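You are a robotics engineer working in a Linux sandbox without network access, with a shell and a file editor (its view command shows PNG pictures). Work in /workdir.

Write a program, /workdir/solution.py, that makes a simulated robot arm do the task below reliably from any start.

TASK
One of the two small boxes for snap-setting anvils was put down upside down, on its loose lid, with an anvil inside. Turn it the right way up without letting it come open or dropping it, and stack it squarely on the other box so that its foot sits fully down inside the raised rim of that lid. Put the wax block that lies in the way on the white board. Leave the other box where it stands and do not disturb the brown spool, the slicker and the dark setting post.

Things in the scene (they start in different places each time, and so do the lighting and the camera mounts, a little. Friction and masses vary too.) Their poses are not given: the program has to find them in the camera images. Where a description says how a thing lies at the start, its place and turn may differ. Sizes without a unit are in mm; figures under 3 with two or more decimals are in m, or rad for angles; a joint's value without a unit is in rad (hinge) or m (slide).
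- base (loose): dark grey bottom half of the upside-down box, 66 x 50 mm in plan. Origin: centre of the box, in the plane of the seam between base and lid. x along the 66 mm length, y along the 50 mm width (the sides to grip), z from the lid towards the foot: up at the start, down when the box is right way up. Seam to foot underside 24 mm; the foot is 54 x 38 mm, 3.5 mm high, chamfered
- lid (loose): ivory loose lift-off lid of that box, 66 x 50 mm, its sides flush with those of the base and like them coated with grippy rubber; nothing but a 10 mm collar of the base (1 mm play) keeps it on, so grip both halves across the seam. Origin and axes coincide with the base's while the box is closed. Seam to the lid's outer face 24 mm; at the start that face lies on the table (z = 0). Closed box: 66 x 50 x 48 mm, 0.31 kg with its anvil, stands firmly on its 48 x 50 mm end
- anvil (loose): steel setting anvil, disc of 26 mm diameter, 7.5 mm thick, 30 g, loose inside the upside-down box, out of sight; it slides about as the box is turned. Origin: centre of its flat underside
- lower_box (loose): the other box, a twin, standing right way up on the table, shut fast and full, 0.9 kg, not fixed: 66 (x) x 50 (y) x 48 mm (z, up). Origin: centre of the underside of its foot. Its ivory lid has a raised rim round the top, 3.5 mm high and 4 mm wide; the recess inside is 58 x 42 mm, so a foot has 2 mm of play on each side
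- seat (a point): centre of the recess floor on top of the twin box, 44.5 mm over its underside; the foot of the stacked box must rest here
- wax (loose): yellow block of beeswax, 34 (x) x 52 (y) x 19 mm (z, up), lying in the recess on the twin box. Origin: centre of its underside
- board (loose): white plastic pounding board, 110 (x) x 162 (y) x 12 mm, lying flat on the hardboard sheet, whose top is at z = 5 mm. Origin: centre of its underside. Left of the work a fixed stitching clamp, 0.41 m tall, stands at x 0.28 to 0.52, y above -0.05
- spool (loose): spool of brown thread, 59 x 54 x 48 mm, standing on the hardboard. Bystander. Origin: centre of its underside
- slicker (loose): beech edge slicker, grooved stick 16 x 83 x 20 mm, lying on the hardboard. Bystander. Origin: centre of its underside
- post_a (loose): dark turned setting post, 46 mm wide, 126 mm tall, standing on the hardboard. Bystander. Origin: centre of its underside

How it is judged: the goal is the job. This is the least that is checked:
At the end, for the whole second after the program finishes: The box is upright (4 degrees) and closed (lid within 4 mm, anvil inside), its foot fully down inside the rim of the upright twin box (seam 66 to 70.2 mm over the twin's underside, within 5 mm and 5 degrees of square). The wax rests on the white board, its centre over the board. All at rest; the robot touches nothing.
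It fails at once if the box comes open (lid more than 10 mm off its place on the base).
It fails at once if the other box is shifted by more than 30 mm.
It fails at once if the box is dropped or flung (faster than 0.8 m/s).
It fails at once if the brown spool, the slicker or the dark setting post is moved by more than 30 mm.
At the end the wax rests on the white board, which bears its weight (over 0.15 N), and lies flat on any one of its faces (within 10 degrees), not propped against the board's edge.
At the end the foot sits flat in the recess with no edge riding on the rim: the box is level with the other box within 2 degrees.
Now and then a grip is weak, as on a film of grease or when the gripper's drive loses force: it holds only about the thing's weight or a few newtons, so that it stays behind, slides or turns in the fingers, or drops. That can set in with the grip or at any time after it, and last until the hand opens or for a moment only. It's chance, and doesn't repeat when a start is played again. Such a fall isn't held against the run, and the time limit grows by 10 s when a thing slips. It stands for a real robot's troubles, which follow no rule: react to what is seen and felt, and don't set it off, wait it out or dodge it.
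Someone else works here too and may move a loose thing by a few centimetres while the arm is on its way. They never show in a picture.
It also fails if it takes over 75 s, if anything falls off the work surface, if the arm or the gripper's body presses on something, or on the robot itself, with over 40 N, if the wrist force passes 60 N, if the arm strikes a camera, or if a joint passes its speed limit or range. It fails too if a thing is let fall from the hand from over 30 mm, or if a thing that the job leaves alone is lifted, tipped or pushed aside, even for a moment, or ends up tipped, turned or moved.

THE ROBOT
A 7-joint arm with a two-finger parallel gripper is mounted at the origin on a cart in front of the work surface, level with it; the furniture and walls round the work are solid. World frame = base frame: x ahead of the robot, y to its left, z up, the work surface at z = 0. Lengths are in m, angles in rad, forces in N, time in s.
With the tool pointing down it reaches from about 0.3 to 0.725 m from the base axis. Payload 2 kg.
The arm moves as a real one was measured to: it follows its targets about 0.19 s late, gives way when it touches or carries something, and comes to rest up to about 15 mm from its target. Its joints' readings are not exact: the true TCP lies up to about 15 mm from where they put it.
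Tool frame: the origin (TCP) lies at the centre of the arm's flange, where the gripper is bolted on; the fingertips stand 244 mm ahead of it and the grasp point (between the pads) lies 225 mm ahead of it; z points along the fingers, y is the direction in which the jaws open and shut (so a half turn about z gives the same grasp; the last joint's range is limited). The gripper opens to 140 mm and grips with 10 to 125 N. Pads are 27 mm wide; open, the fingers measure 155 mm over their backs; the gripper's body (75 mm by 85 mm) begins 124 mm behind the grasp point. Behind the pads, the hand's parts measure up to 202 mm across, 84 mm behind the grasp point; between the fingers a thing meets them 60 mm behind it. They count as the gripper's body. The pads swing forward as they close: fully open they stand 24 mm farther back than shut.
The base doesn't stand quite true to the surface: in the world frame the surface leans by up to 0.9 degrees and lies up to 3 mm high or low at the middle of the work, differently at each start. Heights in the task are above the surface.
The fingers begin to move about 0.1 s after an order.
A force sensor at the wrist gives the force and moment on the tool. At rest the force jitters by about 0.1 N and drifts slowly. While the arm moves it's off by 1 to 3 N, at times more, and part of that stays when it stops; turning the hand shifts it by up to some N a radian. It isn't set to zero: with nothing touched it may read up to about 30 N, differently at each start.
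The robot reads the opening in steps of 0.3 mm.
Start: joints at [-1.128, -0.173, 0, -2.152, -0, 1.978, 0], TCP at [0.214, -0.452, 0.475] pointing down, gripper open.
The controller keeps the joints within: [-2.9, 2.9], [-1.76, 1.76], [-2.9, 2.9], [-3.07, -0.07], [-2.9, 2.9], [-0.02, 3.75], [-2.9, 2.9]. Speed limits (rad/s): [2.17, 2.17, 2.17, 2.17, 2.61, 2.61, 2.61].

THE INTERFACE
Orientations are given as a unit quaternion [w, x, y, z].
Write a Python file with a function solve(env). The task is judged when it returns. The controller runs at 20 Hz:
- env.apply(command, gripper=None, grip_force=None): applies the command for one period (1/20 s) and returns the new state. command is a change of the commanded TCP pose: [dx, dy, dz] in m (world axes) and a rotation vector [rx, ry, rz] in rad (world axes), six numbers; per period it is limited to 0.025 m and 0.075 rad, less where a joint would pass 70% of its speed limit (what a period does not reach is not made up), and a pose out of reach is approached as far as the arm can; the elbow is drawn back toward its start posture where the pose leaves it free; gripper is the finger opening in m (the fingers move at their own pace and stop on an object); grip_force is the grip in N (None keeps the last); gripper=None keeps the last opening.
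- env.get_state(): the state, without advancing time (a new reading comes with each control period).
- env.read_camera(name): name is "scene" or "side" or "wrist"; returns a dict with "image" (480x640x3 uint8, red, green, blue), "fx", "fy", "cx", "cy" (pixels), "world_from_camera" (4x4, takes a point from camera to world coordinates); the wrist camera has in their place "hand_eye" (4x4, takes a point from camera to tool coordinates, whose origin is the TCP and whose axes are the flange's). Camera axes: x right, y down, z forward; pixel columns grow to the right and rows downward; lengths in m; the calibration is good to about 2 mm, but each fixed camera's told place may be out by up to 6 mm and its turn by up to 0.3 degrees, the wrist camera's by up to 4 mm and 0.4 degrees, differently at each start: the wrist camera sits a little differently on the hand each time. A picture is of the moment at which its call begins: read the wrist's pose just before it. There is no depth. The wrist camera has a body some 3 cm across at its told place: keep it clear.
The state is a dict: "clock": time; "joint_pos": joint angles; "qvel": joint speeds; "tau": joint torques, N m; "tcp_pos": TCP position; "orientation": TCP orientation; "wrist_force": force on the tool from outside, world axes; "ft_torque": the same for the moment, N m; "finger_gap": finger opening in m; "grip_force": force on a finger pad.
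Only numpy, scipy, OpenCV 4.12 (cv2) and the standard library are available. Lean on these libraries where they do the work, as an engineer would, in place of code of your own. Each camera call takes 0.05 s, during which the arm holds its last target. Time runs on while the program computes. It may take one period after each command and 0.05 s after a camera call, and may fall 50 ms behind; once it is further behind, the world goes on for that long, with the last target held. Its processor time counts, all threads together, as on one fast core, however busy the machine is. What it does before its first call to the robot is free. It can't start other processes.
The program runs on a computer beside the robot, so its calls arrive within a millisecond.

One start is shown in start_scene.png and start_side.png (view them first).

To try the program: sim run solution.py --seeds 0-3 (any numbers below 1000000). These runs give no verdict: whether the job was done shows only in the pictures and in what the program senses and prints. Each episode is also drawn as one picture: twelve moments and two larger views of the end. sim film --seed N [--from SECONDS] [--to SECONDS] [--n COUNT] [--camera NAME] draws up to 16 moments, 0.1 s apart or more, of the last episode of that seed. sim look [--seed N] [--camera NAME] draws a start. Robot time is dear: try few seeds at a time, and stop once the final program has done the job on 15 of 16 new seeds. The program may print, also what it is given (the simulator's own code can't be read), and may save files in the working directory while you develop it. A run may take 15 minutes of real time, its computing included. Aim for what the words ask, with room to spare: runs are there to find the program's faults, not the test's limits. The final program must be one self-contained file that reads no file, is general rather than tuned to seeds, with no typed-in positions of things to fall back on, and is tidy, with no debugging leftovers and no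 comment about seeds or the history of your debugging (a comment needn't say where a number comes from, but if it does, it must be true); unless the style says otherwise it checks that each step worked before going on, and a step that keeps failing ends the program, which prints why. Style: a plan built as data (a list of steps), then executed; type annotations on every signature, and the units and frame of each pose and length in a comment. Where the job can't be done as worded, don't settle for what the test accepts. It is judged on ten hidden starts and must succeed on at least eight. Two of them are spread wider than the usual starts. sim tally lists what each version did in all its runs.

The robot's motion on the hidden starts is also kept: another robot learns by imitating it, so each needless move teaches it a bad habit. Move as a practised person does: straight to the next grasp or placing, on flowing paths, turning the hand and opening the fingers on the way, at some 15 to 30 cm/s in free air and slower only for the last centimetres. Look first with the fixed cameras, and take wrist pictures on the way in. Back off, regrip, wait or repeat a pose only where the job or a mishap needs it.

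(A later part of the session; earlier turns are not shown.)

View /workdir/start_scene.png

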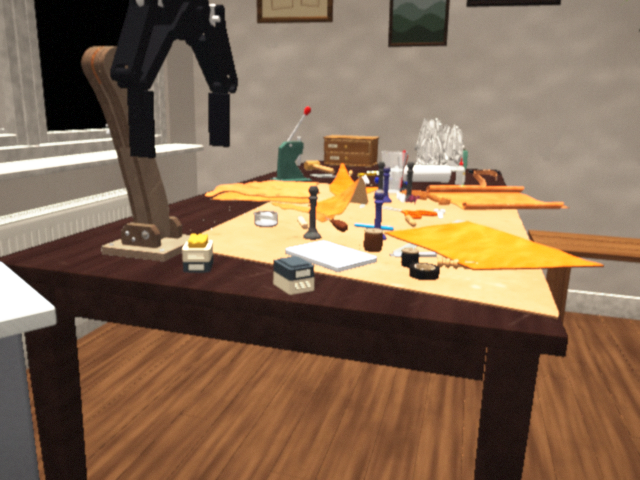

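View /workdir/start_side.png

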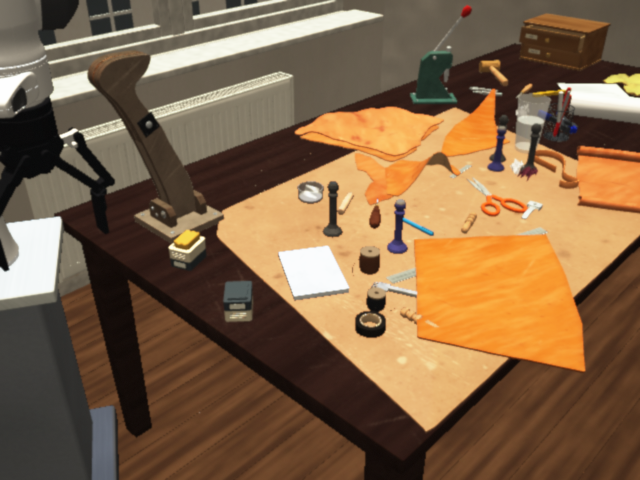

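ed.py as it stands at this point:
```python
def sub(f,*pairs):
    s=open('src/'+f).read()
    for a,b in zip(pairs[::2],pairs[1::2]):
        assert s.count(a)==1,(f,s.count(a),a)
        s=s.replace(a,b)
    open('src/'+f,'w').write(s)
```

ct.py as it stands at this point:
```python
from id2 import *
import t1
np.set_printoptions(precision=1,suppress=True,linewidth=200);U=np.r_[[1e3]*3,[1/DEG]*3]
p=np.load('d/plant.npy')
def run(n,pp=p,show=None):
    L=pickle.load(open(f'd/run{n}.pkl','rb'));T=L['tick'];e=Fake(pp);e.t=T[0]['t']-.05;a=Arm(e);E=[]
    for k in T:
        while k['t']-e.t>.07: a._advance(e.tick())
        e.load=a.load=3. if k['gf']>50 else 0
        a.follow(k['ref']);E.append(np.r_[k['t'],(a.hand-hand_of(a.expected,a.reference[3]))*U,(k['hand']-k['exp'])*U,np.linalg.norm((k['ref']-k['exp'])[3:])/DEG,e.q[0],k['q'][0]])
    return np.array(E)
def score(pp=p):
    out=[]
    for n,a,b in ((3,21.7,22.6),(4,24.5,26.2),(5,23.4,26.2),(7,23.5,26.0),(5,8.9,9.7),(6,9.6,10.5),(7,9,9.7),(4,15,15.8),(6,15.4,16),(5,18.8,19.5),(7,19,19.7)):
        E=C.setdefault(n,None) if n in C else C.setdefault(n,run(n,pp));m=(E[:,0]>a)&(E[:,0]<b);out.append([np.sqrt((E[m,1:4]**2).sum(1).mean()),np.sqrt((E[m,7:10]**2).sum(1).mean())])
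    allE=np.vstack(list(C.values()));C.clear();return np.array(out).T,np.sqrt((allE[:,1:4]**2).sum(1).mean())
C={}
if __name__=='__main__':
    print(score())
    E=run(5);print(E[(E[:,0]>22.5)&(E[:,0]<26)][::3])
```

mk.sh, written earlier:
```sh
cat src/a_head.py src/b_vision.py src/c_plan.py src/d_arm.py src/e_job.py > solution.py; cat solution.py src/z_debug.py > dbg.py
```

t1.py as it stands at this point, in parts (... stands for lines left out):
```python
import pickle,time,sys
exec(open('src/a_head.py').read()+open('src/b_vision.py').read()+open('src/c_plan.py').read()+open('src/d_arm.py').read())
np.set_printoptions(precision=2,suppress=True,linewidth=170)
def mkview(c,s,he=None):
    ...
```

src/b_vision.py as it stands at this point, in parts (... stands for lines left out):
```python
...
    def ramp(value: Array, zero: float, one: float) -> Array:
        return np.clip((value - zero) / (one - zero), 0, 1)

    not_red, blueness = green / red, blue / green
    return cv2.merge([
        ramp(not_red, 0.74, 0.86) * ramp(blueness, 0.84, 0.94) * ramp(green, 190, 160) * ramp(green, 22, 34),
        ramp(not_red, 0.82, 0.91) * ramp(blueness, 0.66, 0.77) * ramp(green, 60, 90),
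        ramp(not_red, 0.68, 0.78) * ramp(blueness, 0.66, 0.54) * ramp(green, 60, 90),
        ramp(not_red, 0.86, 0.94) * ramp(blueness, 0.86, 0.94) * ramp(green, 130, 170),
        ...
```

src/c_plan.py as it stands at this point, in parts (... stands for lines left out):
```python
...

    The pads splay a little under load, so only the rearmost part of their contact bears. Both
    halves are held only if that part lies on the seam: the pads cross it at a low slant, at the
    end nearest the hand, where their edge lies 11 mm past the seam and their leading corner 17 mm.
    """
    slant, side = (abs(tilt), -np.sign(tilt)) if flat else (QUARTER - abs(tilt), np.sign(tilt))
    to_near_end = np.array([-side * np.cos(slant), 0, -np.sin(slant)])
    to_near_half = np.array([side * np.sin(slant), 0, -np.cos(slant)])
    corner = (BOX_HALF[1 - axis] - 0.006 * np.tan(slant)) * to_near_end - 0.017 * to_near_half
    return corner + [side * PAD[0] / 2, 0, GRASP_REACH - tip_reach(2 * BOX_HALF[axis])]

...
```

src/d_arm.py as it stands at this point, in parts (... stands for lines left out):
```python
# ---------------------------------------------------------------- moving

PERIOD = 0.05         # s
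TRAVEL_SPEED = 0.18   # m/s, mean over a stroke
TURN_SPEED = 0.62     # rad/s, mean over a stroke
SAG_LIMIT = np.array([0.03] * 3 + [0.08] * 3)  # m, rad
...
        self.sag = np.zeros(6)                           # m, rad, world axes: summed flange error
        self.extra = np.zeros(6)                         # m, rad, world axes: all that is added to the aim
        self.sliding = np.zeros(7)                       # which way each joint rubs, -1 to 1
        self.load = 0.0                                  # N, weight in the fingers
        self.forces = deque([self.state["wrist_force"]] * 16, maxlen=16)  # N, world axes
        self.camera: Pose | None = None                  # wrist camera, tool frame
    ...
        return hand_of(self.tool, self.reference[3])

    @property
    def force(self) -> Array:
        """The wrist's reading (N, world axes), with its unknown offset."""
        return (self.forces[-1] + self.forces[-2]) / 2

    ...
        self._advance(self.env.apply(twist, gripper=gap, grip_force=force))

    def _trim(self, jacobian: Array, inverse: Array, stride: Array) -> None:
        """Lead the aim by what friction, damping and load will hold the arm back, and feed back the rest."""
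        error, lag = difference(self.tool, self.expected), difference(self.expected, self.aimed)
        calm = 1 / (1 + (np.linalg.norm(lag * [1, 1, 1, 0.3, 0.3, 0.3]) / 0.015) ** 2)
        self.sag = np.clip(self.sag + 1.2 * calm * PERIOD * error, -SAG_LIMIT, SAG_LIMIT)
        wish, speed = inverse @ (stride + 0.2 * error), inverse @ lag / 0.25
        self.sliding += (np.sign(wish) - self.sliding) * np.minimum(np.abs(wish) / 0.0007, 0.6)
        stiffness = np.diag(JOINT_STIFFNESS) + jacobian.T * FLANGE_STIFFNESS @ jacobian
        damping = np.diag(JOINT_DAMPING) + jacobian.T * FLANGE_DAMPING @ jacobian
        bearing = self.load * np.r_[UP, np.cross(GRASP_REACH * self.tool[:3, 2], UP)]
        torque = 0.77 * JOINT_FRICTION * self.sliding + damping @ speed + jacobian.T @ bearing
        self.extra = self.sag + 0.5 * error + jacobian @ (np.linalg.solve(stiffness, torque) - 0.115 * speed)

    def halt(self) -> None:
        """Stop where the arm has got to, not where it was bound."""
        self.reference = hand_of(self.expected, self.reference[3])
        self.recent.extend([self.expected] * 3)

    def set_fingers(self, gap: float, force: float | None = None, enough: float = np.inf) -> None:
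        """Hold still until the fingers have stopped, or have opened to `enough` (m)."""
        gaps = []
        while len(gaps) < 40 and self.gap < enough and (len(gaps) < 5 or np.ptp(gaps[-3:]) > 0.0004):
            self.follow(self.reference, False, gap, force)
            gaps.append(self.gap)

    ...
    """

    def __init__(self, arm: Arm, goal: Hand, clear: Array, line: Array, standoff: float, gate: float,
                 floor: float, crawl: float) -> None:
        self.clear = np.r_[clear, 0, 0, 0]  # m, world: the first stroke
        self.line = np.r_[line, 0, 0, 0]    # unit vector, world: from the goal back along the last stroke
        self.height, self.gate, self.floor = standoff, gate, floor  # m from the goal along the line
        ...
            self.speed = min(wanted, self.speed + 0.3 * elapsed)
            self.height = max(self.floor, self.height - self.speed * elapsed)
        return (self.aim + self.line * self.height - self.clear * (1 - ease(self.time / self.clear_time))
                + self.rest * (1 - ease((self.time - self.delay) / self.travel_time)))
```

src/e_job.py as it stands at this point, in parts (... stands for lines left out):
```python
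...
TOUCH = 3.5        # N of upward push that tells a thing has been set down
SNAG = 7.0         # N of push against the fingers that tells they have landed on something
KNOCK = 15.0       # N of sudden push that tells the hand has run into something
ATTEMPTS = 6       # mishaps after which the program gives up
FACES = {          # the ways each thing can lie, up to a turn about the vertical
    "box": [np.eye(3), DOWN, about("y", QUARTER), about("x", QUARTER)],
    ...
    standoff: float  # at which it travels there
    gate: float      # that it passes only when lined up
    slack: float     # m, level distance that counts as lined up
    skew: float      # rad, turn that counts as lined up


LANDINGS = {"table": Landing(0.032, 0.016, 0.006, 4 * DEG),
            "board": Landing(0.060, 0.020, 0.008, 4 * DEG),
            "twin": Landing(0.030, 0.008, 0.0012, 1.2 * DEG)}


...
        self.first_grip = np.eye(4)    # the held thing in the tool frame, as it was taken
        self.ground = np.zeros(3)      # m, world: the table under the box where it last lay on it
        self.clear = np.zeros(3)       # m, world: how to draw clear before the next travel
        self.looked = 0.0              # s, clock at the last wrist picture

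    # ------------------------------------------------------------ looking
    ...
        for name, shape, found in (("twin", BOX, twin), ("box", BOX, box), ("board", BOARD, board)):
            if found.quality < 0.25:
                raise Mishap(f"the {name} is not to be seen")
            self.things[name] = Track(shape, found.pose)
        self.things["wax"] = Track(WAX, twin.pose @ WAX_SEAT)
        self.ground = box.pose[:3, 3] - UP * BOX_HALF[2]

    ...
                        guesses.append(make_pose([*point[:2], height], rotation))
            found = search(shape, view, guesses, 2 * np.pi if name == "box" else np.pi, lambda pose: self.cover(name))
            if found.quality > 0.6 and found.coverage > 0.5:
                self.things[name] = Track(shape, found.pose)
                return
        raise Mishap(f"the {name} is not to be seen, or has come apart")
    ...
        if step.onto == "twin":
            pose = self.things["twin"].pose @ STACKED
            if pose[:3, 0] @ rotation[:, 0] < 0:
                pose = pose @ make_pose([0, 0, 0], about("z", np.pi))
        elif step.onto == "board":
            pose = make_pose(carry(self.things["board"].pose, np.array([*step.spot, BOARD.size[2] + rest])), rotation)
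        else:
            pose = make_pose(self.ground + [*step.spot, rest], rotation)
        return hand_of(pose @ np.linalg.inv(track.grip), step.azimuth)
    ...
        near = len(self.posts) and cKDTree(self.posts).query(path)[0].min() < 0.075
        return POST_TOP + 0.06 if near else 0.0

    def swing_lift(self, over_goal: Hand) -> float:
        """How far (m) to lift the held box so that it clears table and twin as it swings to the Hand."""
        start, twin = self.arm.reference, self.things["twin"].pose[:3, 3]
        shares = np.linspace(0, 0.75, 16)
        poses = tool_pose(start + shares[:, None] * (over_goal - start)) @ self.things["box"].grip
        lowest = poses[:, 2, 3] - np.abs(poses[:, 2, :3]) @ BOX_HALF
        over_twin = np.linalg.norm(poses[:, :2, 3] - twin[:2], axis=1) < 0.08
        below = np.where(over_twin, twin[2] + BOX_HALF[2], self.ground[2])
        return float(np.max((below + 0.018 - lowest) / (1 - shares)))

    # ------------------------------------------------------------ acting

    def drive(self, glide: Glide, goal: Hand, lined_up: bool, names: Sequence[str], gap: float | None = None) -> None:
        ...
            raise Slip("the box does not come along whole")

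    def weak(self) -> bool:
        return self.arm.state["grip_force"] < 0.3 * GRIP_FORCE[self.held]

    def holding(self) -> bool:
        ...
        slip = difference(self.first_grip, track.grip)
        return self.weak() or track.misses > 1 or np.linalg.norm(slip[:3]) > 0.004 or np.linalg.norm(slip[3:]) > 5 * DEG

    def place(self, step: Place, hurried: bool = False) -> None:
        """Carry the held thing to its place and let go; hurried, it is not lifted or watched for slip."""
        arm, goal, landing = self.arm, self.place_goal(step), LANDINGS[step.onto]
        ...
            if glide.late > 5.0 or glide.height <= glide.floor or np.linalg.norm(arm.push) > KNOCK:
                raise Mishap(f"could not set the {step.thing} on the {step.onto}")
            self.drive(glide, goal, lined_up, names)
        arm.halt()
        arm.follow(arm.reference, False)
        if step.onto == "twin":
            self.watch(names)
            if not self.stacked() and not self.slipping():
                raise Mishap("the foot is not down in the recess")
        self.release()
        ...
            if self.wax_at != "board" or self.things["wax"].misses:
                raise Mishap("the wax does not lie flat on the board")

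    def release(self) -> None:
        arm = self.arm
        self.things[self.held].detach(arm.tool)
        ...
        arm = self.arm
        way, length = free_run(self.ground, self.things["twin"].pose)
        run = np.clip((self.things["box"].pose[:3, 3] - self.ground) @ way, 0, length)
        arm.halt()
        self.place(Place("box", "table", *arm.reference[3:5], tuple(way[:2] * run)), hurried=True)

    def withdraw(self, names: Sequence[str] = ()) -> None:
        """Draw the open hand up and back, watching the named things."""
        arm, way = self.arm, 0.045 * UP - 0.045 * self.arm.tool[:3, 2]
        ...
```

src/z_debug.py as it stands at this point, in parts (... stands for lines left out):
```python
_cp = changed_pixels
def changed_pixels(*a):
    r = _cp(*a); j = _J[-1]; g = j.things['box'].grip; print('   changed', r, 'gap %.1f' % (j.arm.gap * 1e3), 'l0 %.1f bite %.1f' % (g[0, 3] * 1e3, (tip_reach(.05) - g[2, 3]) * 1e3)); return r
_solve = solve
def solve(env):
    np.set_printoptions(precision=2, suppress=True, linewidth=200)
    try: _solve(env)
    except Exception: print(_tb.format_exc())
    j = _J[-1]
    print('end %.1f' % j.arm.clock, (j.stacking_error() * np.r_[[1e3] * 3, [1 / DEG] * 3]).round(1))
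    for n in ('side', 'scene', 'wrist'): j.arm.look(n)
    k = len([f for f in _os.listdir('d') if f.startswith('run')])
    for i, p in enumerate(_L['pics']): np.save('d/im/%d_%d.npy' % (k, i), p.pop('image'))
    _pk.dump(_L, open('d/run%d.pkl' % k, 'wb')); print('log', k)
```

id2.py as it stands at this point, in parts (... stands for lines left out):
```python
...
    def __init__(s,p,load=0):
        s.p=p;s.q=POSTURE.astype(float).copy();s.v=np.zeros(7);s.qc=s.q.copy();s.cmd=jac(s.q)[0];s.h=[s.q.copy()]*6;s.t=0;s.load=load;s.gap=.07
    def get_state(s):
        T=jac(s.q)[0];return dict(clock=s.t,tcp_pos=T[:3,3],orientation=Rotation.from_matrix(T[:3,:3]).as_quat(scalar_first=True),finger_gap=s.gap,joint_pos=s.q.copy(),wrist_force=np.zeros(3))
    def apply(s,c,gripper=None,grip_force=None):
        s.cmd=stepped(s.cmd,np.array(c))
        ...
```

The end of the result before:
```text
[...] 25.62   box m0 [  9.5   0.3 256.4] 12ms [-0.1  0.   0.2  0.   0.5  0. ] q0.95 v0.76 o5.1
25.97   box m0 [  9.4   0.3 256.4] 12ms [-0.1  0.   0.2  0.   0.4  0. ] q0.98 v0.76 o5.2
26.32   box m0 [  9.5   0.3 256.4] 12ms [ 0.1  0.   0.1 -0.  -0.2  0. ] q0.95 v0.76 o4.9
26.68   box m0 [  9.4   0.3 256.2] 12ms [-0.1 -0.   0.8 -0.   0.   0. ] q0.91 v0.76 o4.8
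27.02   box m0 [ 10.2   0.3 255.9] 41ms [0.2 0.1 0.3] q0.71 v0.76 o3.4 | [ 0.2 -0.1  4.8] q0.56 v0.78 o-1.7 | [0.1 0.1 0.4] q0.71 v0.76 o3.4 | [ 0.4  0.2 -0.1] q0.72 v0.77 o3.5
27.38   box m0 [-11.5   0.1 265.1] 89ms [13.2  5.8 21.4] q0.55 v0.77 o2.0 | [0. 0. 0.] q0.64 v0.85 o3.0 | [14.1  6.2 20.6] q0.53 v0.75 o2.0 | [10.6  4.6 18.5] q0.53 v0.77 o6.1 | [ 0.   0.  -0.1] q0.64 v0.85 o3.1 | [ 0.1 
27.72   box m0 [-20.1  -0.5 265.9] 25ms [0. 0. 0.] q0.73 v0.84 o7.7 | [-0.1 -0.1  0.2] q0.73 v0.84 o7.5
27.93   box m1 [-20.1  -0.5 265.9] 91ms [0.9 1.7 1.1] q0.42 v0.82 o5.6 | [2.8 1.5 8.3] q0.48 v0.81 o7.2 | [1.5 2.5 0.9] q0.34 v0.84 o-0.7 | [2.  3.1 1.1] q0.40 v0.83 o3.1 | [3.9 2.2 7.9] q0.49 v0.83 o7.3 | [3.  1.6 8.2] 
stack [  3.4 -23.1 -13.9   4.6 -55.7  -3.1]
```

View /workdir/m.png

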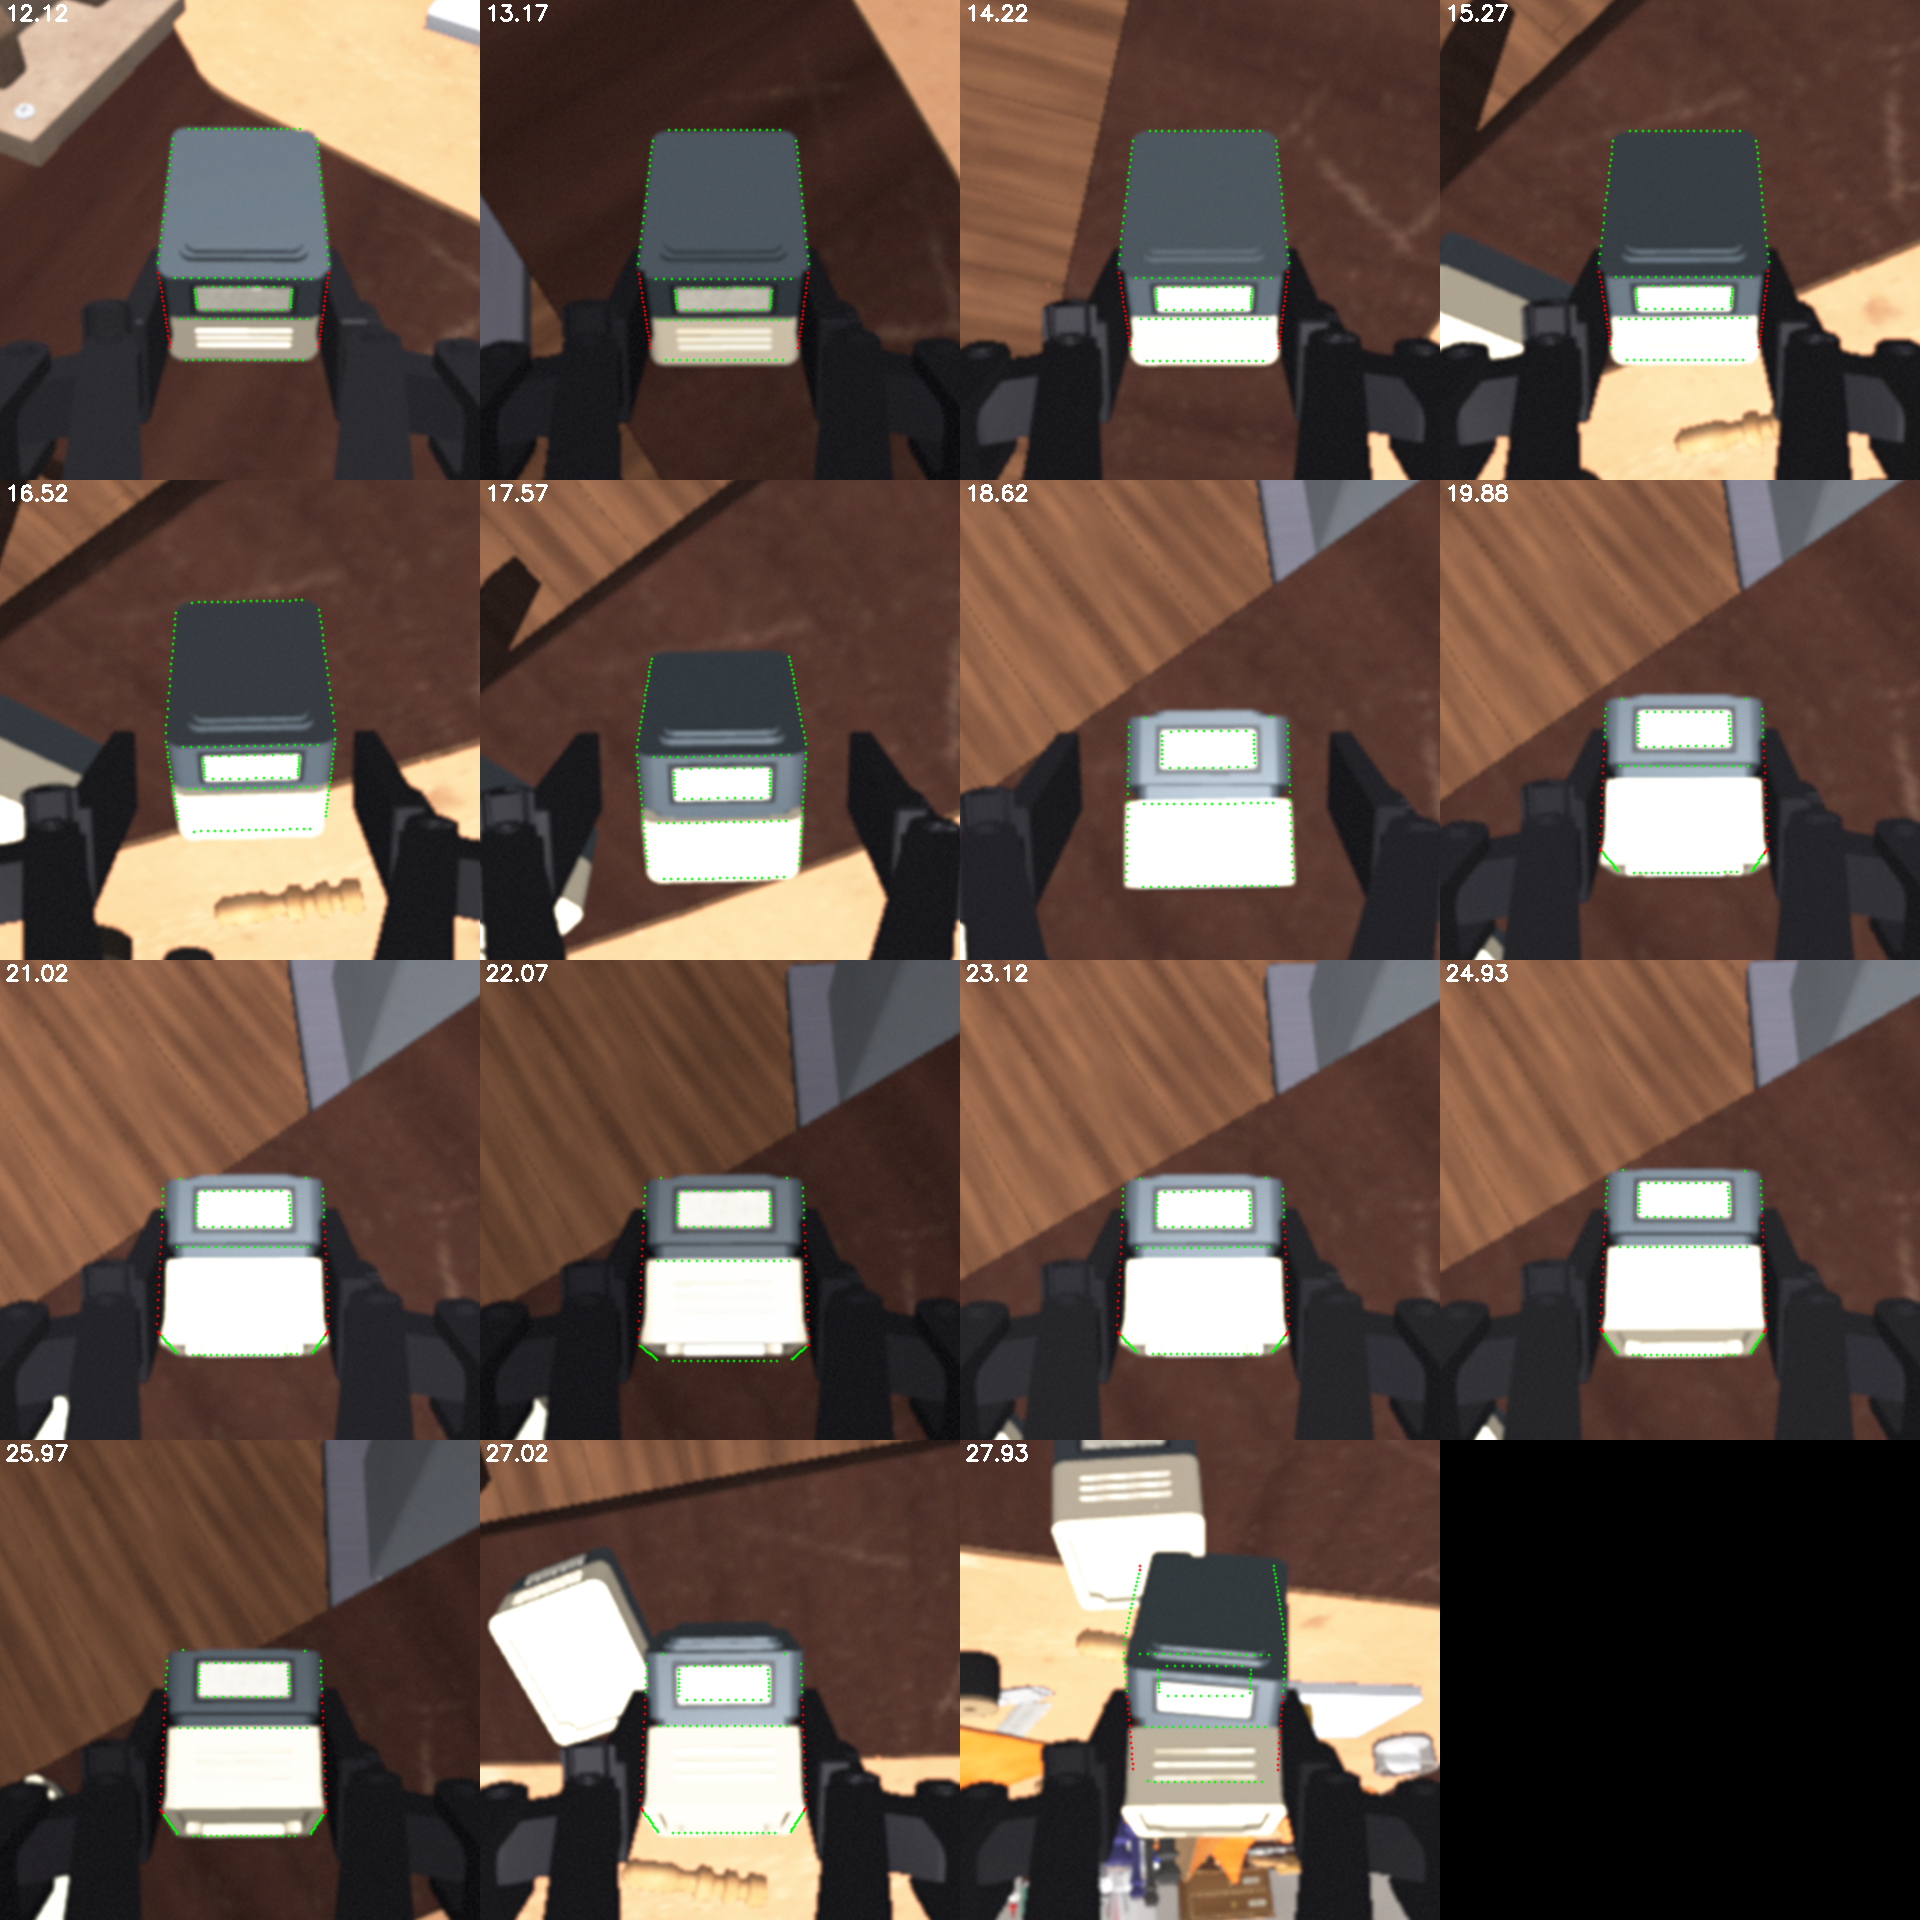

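```bash
cd /workdir && python3 - <<'EOF'
from ed import sub
sub('b_vision.py',
'''    not_red, blueness = green / red, blue / green
''','''    not_red, blueness = green / red, blue / green
    bluish = ramp(blueness, 1.05, 1.12)
''',
'ramp(green, 190, 160) * ramp(green, 22, 34)','np.maximum(ramp(green, 190, 160), bluish) * ramp(green, 22, 34)',
'ramp(blueness, 0.66, 0.77) * ramp(green, 60, 90),','ramp(blueness, 0.66, 0.77) * (1 - bluish) * ramp(green, 60, 90),')
sub('c_plan.py','edge lies 11 mm past','edge lies 13 mm past','0.006 * np.tan(slant)','0.004 * np.tan(slant)')
sub('d_arm.py',
'''        self.load = 0.0 ''','''        self.swivel = np.zeros(7)                        # rad/s: joint motion that leaves the flange still
        self.error = np.zeros(6)                         # m, rad, world axes: last flange error
        self.load = 0.0 ''',
'''        """Lead the aim by what friction, damping and load will hold the arm back, and feed back the rest."""''',
'''        """Lead the aim by what friction, damping, inertia and load hold the arm back; feed back the rest."""''',
'''        wish, speed = inverse @ (stride + 0.2 * error), inverse @ lag / 0.25
        self.sliding += (np.sign(wish) - self.sliding) * np.minimum(np.abs(wish) / 0.0007, 0.6)
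''','''        self.swivel += 0.25 * ((np.eye(7) - inverse @ jacobian) @ self.state["qvel"] - self.swivel)
        wish, speed = inverse @ (stride + 0.2 * error) + self.swivel * PERIOD, inverse @ lag / LAG + self.swivel
        self.sliding += (np.sign(wish) - self.sliding) * np.minimum(np.abs(wish) / 0.0009, 0.5)
''',
'''        torque = 0.77 * JOINT''','''        torque = 0.88 * JOINT''',
'''        self.extra = self.sag + 0.5 * error + jacobian @ (np.linalg.solve(stiffness, torque) - 0.115 * speed)
''','''        hastening = (stride / PERIOD - lag / LAG) * np.repeat([0.06, 0.027], 3)
        feedback, self.error = self.sag + 0.7 * error + 0.6 * (error - self.error), error
        self.extra = feedback + hastening + jacobian @ (np.linalg.solve(stiffness, torque) - 0.132 * speed)
''',
'''TRAVEL_SPEED = 0.18 ''','''LAG = 0.25            # s by which the trimmed arm follows its reference
TRAVEL_SPEED = 0.18 ''',
'''    @property
    def force(''','''    @property
    def speed(self) -> float:
        """Of the grasp point, m/s."""
        twist = jacobians(arm_frames(self.state["joint_pos"][None]))[0] @ self.state["qvel"]
        return float(np.linalg.norm(twist[:3] + np.cross(twist[3:], GRASP_REACH * self.tool[:3, 2])))

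    @property
    def force(''',
'''        self.recent.extend([self.expected] * 3)
''','''        self.recent.extend([self.expected] * 3)
''',
'''            self.follow(self.reference, False, gap, force)''','''            self.follow(self.reference, gap < self.gap and self.state["grip_force"] < 1, gap, force)''',
'''                 floor: float, crawl: float) -> None:
''','''                 floor: float, crawl: float, arc: float = 1.0) -> None:
        self.powers = np.array([arc, arc, 1, 1, 1, 1])  # over 1, the level part of the travel comes later
''',
'''(1 - ease((self.time - self.delay) / self.travel_time)))''','''(1 - ease((self.time - self.delay) / self.travel_time) ** self.powers))''')
sub('e_job.py',
'''    skew: float      # rad, turn that counts as lined up
''','''    skew: float      # rad, turn that counts as lined up
    arc: float = 1.0  # see Glide
''',
'0.0012, 1.2 * DEG)}','0.0012, 1.2 * DEG, 2.0)}',
'''ATTEMPTS = 6 ''','''STEEPEST = 63 * DEG  # tilt of the hand beyond which the wrist comes too near the table
NUDGES = (0.0, -0.0022, 0.0022)  # m along the twin, away from the camera, on successive tries at seating
ATTEMPTS = 6 ''',
'''        self.looked = 0.0 ''','''        self.seatings = 0              # tries at which the foot stayed on the rim
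        self.looked = 0.0 ''',
'self.things[name] = Track(shape, found.pose)\n        self.things["wax"]','self.things[name] = Track(shape, found.pose, name == "box")\n        self.things["wax"]',
'''                self.things[name] = Track(shape, found.pose)
                return''','''                self.things[name] = Track(shape, found.pose, name == "box")
                return''',
'''                pose = pose @ make_pose([0, 0, 0], about("z", np.pi))
        elif''','''                pose = pose @ make_pose([0, 0, 0], about("z", np.pi))
            away = -np.sign(step.tilt) * about("z", step.azimuth)[:, 0]
            pose = make_pose(NUDGES[self.seatings % len(NUDGES)] * away) @ pose
        elif''',
'''    def swing_lift(self, over_goal: Hand) -> float:''','''    def swing_lift(self, over_goal: Hand, arc: float) -> float:''',
'''        start, twin = self.arm.reference, self.things["twin"].pose[:3, 3]
        shares = np.linspace(0, 0.75, 16)
        poses = tool_pose(start + shares[:, None] * (over_goal - start)) @ self.things["box"].grip
        lowest = poses[:, 2, 3] - np.abs(poses[:, 2, :3]) @ BOX_HALF
        over_twin = np.linalg.norm(poses[:, :2, 3] - twin[:2], axis=1) < 0.08
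        below = np.where(over_twin, twin[2] + BOX_HALF[2], self.ground[2])
''','''        start, twin = self.arm.reference, self.things["twin"].pose
        shares = np.linspace(0, 0.75, 16)
        hands = start + shares[:, None] ** [arc, arc, 1, 1, 1, 1] * (over_goal - start)
        poses = tool_pose(hands) @ self.things["box"].grip
        lowest = poses[:, 2, 3] - np.abs(poses[:, 2, :3]) @ BOX_HALF
        in_twin = np.linalg.inv(twin) @ poses
        apart = np.abs(in_twin[:, :2, 3]) - np.abs(in_twin[:, :2, :3]) @ BOX_HALF - BOX_HALF[:2]
        below = np.where(apart.max(1) < 0.025, twin[2, 3] + BOX_HALF[2], self.ground[2])
''',
'''            if glide.height <= 0 and seen and across < 0.002 * allowance and np.linalg.norm(error[:3]) < 0.003 * allowance \\
                    and np.abs(error[3:]).max() < 3 * DEG:
                break
''','''            arrived = glide.height <= 0 < glide.late and arm.speed < 0.025 and np.abs(error[3:]).max() < 3 * DEG
            if arrived and seen and across < 0.002 * allowance and np.linalg.norm(error[:3]) < 0.0025 * allowance:
                break
''',
'''< 0.3 * GRIP_FORCE''','''< 0.75 * GRIP_FORCE''')
s=open('src/e_job.py').read()
a=s.index('    def place(self');b=s.index('    def release(self')
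s=s[:a]+'''    def carrying_glide(self, step: Place, hurried: bool) -> Glide:
        arm, goal, landing = self.arm, self.place_goal(step), LANDINGS[step.onto]
        standoff = max(landing.standoff, self.headroom(goal) * (step.thing == "wax") - goal[2])
        if hurried:
            lift, standoff = 0.0, max(arm.reference[2] - goal[2], 0.0)
        elif step.onto == "twin" and np.linalg.norm((goal - arm.reference)[:3]) < 0.015:  # only to be seated again
            lift, standoff = 0.008, 0.011
        elif step.thing == "box":
            lift = max(self.swing_lift(goal + np.r_[standoff * UP, 0, 0, 0], landing.arc), 0.0)
        else:
            lift = max(goal[2] + standoff - arm.reference[2], 0.045)
        return Glide(arm, goal, UP * lift, UP, standoff, landing.gate, -0.014 if hurried else -0.025, 0.02, landing.arc)

    def place(self, step: Place, hurried: bool = False) -> None:
        """Carry the held thing to its place and let go; hurried, it is not lifted or watched for slip."""
        arm, landing, glide = self.arm, LANDINGS[step.onto], self.carrying_glide(step, hurried)
        names = [step.thing] + [step.onto] * (step.onto != "table")
        while True:
            goal = self.place_goal(step)
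            error, allowance = goal - arm.hand, max(1.0, glide.late / 1.5)
            if not self.holding():
                raise Slip(f"the {step.thing} is gone from the fingers")
            if glide.late > -0.3 and -error[2] < landing.gate + 0.004 and arm.push[2] > TOUCH:
                break
            if glide.height <= glide.floor and (hurried or self.slipping()):
                break
            far = np.linalg.norm(error[:2]) > 0.06 if step.onto == "twin" else glide.late < -0.5
            if step.thing == "box" and not hurried and (far and self.slipping() or abs(goal[4]) > STEEPEST):
                raise Slip("the box is slipping")
            if glide.late > 5.0 or glide.height <= glide.floor or glide.time > 0.6 and np.linalg.norm(arm.push) > KNOCK:
                raise Mishap(f"could not set the {step.thing} on the {step.onto}")
            seen = self.things[names[-1]].misses < 2 or step.onto != "twin" and glide.late > 0.7
            lined_up = (np.linalg.norm(error[:2]) < landing.slack * allowance
                        and np.abs(error[3:]).max() < landing.skew * allowance)
            goal[4] = np.clip(goal[4], -STEEPEST, STEEPEST)
            self.drive(glide, goal, seen and lined_up or hurried and glide.late > 0.2, names)
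        arm.halt()
        arm.follow(arm.reference, False)
        if step.onto == "twin":
            self.watch(names)
            if not self.stacked() and not self.slipping():
                self.seatings += 1
                raise Mishap("the foot is not down in the recess")
        self.release()
        if step.thing == "wax":
            self.watch(["wax"])
            self.wax_at = self.locate_wax()
            if self.wax_at != "board" or self.things["wax"].misses:
                raise Mishap("the wax does not lie flat on the board")

'''+s[b:]
s=s.replace('''        arm.halt()
        self.place(Place("box", "table", *arm.reference[3:5], tuple(way[:2] * run)), hurried=True)
''','''        arm.halt()
        step = Place("box", "table", *arm.reference[3:5], tuple(way[:2] * run))
        tilt = self.place_goal(step)[4]
        self.place(replace(step, tilt=tilt - QUARTER * np.sign(tilt) * (abs(tilt) > STEEPEST)), hurried=True)
''')
open('src/e_job.py','w').write(s)
sub('z_debug.py',"    for n in ('side', 'scene', 'wrist'): j.arm.look(n)\n","""    for n in ('side', 'scene', 'wrist'): j.arm.look(n)
    if _os.path.exists('SIDE') and not j.held: _side(j)
""","_solve = solve\n","""def _side(j):
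    c = j.things['box'].pose[:3, 3]; H = []
    for az in azimuths(j.things['twin'].pose, 0):
        for tilt in (-50, -40, 55):
            h = np.r_[c, az, tilt * DEG, 0]; h[:3] += -0.05 * tool_pose(h)[:3, 2] + UP * 0.035; H.append(h)
    H = np.array(H); h = H[(awkwardness(H, .07, [], j.posts) + effort(j.arm.reference, H) + 3 * (H[:, 4] > -.8)).argmin()]
    g = Glide(j.arm, h, UP * .03, UP, 0, -np.inf, 0, 0)
    while g.late < .9: j.drive(g, h, True, ['box', 'twin'])
    print('side view', h[3:5] / DEG, (j.stacking_error() * np.r_[[1e3] * 3, [1 / DEG] * 3]).round(1))
_solve = solve
""","print('end %.1f' % j.arm.clock,","print('end %.1f' % j.arm.clock, 'open %.1f' % (j.things['box'].shape.opening * 1e3), 'wax on board', (carry(np.linalg.inv(j.things['board'].pose), j.things['wax'].pose[:3, 3]) * 1e3).round(),")
EOF
sed -i 's/wrist_force=np.zeros(3))/wrist_force=np.zeros(3),qvel=s.v.copy(),grip_force=0)/' id2.py
sh mk.sh; python3 ct.py | head -3; python3 t1.py; python3 rp.py 6 16 27 3 box | cut -c1-160; touch SIDE; sim run dbg.py --seeds 0,3,6
```

```text
(array([[0.4, 0.9, 1.2, 0.7, 0.9, 1.4, 0.9, 2.6, 1.7, 2.5, 1.8],
       [2.7, 2.7, 5.5, 4.1, 3.4, 3. , 2.8, 5.1, 3.2, 4.9, 4.9]]), np.float64(2.4401221187928255))
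[[22.5 -2.4  0.3 -1.3 -0.   0.8 -0.5 -5.5  3.5  2.4 -1.   0.9  0.6 14.9 -0.7 -0.7]
0 0.41 0.05 [1, 6, 2]
    [ 548.53 -450.95   23.8 ] 80 0.77 0.90 0.95
    [ 448.08 -268.98   23.6 ] 50 0.84 1.00 0.91
    [648.22   9.4   11.13] 125 0.62 1.00 0.81
1 0.35 0.04 [1, 4, 2]
    [ 474.71 -245.09   23.73] 48 0.68 0.86 0.81
    [ 534.16 -436.87   23.57] 73 0.81 1.00 0.92
    [602.37 -66.84  10.43] 118 0.83 1.00 0.78
2 0.31 0.04 [1, 3, 4]
    [ 543.25 -417.28   23.56] 42 0.76 0.86 0.88
    [ 499.87 -333.39   23.45] 20 0.85 0.90 0.96
    [ 636.79 -149.8    10.74] 86 0.99 1.00 0.92
3 0.41 0.05 [1, 5, 3]
    [ 441.42 -236.6    23.58] 37 0.65 0.86 0.77
    [ 523.62 -443.43   23.07] 61 0.80 1.00 0.93
    [ 683.98 -132.34   10.65] 126 0.50 1.00 0.75
4 0.32 0.04 [1, 3, 2]
    [ 514.16 -375.51   23.64] 32 0.74 0.83 0.66
    [ 493.21 -267.05   24.1 ] 26 0.71 0.90 0.85
    [605.71 -43.48  10.7 ] 88 0.92 1.00 0.87
5 0.39 0.04 [1, 6, 2]
    [ 497.36 -213.04   23.77] 33 0.72 0.83 0.73
    [ 519.47 -435.55   23.5 ] 50 0.79 1.00 0.82
    [ 668.99 -102.01   11.63] 90 0.69 1.00 0.88
6 0.34 0.04 [1, 4, 2]
    [ 536.62 -407.02   23.81] 40 0.72 0.86 0.88
    [ 428.27 -160.49   23.89] 54 0.81 1.00 0.93
    [ 716.97 -111.25   11.18] 112 0.49 1.00 0.76
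7 0.25 0.04 [1, 2, 3]
    [ 476.96 -199.     23.96] 63 0.67 0.89 0.75
    [ 478.66 -322.54   23.74] 58 0.79 1.00 0.90
    [ 635.39 -142.37   10.99] 77 0.89 1.00 0.90
16.52   box m0 [ 481.  -327.6   38.8] 33ms [ 0.   0.  -0.1] q0.75 v1.00 o0.0 | [ 0.  0. -0.] q0.75 v1.00 o0.0 | [ 0.1 -0.  -0.1] q0.75 v1.00 o0.0
16.88   box m0 [ 481.2 -327.5   38.9] 22ms [ 0.2 -0.1 -0. ] q0.77 v1.00 o0.0 | [0.1 0.  0. ] q0.85 v1.00 o4.0
17.22   box m0 [ 482.8 -327.7   39.6] 13ms [ 0.6 -0.1  0.1 -0.1 -0.6  0.1] q0.88 v1.00 o4.2
17.57   box m0 [ 484.  -327.7   39.7] 11ms [ 0.5 -0.  -0.  -0.1 -0.5  0. ] q0.94 v1.00 o4.5
17.93   box m0 [ 484.7 -328.2   39.2] 14ms [ 0.2 -0.  -0.1 -0.  -0.2 -0. ] q0.92 v1.00 o5.0
18.27   box m0 [ 484.3 -329.6   36.3] 50ms [ 0.  -0.  -0.9] q0.63 v1.00 o6.2 | [ 0.   0.  -0.4] q0.57 v1.00 o5.9 | [ 0.  -0.  -0.9] q0.64 v1.00 o6.2 | [ 0.  -0.
18.62   box m0 [ 483.4 -330.4   35.4] 24ms [ 0.   0.1 -0.4] q0.79 v1.00 o6.0 | [ 0.1  0.2 -0. ] q0.73 v1.00 o5.8
18.97   box m0 [ 483.1 -330.5   35.1] 11ms [-0.1 -0.1 -0.4 -0.2 -0.2  0.1] q0.93 v1.00 o5.3
19.32   box m0 [ 483.1 -330.6   34.9] 13ms [-0.1 -0.1 -0.3 -0.1 -0.1  0. ] q0.90 v1.00 o5.3
19.88   box m0 [ 10.7   0.1 256.3] 11ms [ 0.1 -0.   0.2 -0.1 -0.1  0. ] q0.94 v0.78 o5.4
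20.32   box m0 [ 10.7   0.1 256.2] 12ms [ 0.1 -0.   0.2 -0.  -0.   0. ] q0.93 v0.78 o5.4
20.68   box m0 [ 10.7   0.1 256.2] 11ms [ 0.1 -0.   0.2 -0.  -0.   0. ] q0.94 v0.78 o5.4
21.02   box m0 [ 10.7   0.1 256. ] 12ms [ 0.1  0.   0.3 -0.  -0.   0. ] q0.93 v0.78 o5.3
21.38   box m0 [ 10.7   0.1 256. ] 11ms [ 0.  -0.   0.3 -0.   0.   0. ] q0.98 v0.78 o5.3
21.72   box m0 [ 10.6   0.1 255.8] 11ms [ 0.  -0.   0.6 -0.   0.1 -0. ] q0.99 v0.78 o5.3
22.07   box m0 [ 10.6   0.1 255.9] 12ms [-0.1  0.1 -0.1  0.1  0.3  0. ] q0.95 v0.78 o5.5
22.43   box m0 [ 10.6   0.1 255.9] 12ms [-0.   0.  -0.3 -0.  -0.1  0. ] q0.93 v0.78 o5.4
22.77   box m0 [ 10.7   0.1 256. ] 12ms [-0.  -0.  -0.3 -0.  -0.1  0. ] q0.92 v0.78 o5.4
23.12   box m0 [ 10.7   0.1 256. ] 11ms [-0.  -0.  -0.2 -0.  -0.1 -0. ] q0.92 v0.78 o5.3
23.47   box m0 [ 477.  -329.6   36.8] 30ms [-0.8  0.  -1.8] q0.84 v1.00 o6.2 | [1.  0.1 1.3] q0.88 v1.00 o3.7 | [0.7 0.1 0.4] q0.83 v1.00 o4.0
23.88   box m0 [  9.8   0.3 257.4] 10ms [ 0.3 -0.   0.7 -0.1  0.   0. ] q0.94 v0.77 o4.9
24.93   box m0 [  9.8   0.3 257. ] 7ms [ 0.2 -0.   0.7 -0.   0.1  0. ] q0.93 v0.76 o4.8
25.27   box m0 [  9.7   0.3 256.8] 12ms [ 0.1 -0.   0.4 -0.   0.   0. ] q0.95 v0.76 o4.8
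25.62   box m0 [  9.6   0.3 256.7] 14ms [-0.1  0.   0.6  0.   0.6 -0. ] q0.95 v0.76 o5.1
25.97   box m0 [  9.5   0.3 256.7] 12ms [-0.1  0.   0.4  0.   0.5  0. ] q0.98 v0.76 o5.2
26.32   box m0 [  9.5   0.3 256.6] 14ms [ 0.1  0.   0.2 -0.  -0.1  0. ] q0.96 v0.76 o4.9
26.68   box m0 [  9.5   0.3 256.3] 11ms [-0.2 -0.1  1.  -0.   0.1  0. ] q0.91 v0.76 o4.8
stack [ 23.7 -68.6 -40.1  17.6 -59.   26. ]
seed 0: ran (39.53 s, 0.33 s of it while the program computed)
  peaks (forces smoothed over 0.04 s; joint_speed as a share of its limit): {'wrist_N': 10.77, 'joint_speed': 0.69}
  printed:
    0.38 pick wax  -100/18 
    4.97 place wax board -70/18 
    8.97 release  
    9.22 pick box  -130/58 
    At 13.6 s: the grip is weak.
    13.62 put_down  
    13.62 place box table -130/59 
    14.07 release  
    14.32 pick box  -130/58 
       changed 0 gap 45.2 l0 -15.8 bite -14.3
    15.93 place box table -130/-32 
    19.23 release  
    19.43 pick box  -130/40 
       changed 0 gap 45.8 l0 17.1 bite -10.7
    22.73 place box twin -100/-50 
    At 28.8 s: the foot is not down in the recess.
    28.82 place box twin -100/-50 
    At 29.3 s: the foot is not down in the recess.
    29.27 place box twin -100/-50 
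    At 32.3 s: the foot is not down in the recess.
    32.33 place box twin -100/-50 
    33.48 release  [ 0.5 -0.1 -1.5 -0.1 -0.2  0.1]
    33.67 withdraw  
    Done: the wax is on the board and the box is stacked.
    end 34.8 open -0.0 wax on board [-41.  14.  30.] [ 0.1 -0.4 -1.8 -0.  -0.6  0.3]
    side view [-10.21 -50.  ] [-1.7 -2.2 -2.1 -0.   0.3  0.3]
    log 11
seed 3: ran (38.68 s, 0.38 s of it while the program computed)
  peaks (forces smoothed over 0.04 s; joint_speed as a share of its limit): {'wrist_N': 5.3, 'joint_speed': 0.67}; upsets: ['board was moved 25 mm at 2.2 s']
  printed:
    0.38 pick wax  -143/9 
    3.42 place wax board -113/9 
    6.53 release  
    6.78 pick box  -119/45 
       changed 0 gap 45.8 l0 -15.9 bite -8.0
    12.68 place box table 21/-45 
    18.18 release  
    18.38 pick box  21/36 
    At 22.5 s: the grip is weak.
    22.48 put_down  
    22.48 place box table 21/36 
    23.08 release  
    23.33 pick box  21/36 
       changed 0 gap 45.8 l0 14.8 bite -11.4
    25.38 place box twin 37/-54 
    At 31.1 s: the foot is not down in the recess.
    31.08 place box twin 37/-54 
    32.63 release  [-2.2 -0.5 -1.6  0.2 -0.5  0.1]
    32.83 withdraw  
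    Done: the wax is on the board and the box is stacked.
    end 33.9 open 0.0 wax on board [ 0. 13. 25.] [-1.5 -0.2 -0.2 -0.1  0.2  0.9]
    side view [126.65 -50.  ] [-1.7 -0.8 -0.2  0.1 -0.1  0.8]
    log 10
seed 6: ran (33.7 s, 0.7 s of it while the program computed)
  peaks (forces smoothed over 0.04 s; joint_speed as a share of its limit): {'wrist_N': 5.64, 'joint_speed': 0.68}
  printed:
    0.40 pick wax  -141/18 
    3.48 place wax board -141/18 
    6.47 release  
    6.72 pick box  -126/54 
       changed 1 gap 45.2 l0 -16.6 bite -12.9
    11.28 place box table -6/-36 
    16.02 release  
    16.23 pick box  -6/32 
       changed 0 gap 45.5 l0 16.2 bite -14.4
    20.59 place box twin 39/-58 
    27.59 release  [ 0.9 -1.8 -0.1  0.4  0.4  0.1]
    27.79 withdraw  
    Done: the wax is on the board and the box is stacked.
    end 28.8 open 0.0 wax on board [-20.  13.  29.] [ 0.8 -1.6  0.2  0.1 -0.3  0.3]
    side view [-50.37 -40.  ] [-0.9 -2.5 -1.3 -0.1 -0.3  0.8]
    log 9
seed 0 drawn, picture: /workdir/pics/film_25_0.png
seed 3 drawn, picture: /workdir/pics/film_25_3.png
seed 6 drawn, picture: /workdir/pics/film_25_6.png
3 run
```

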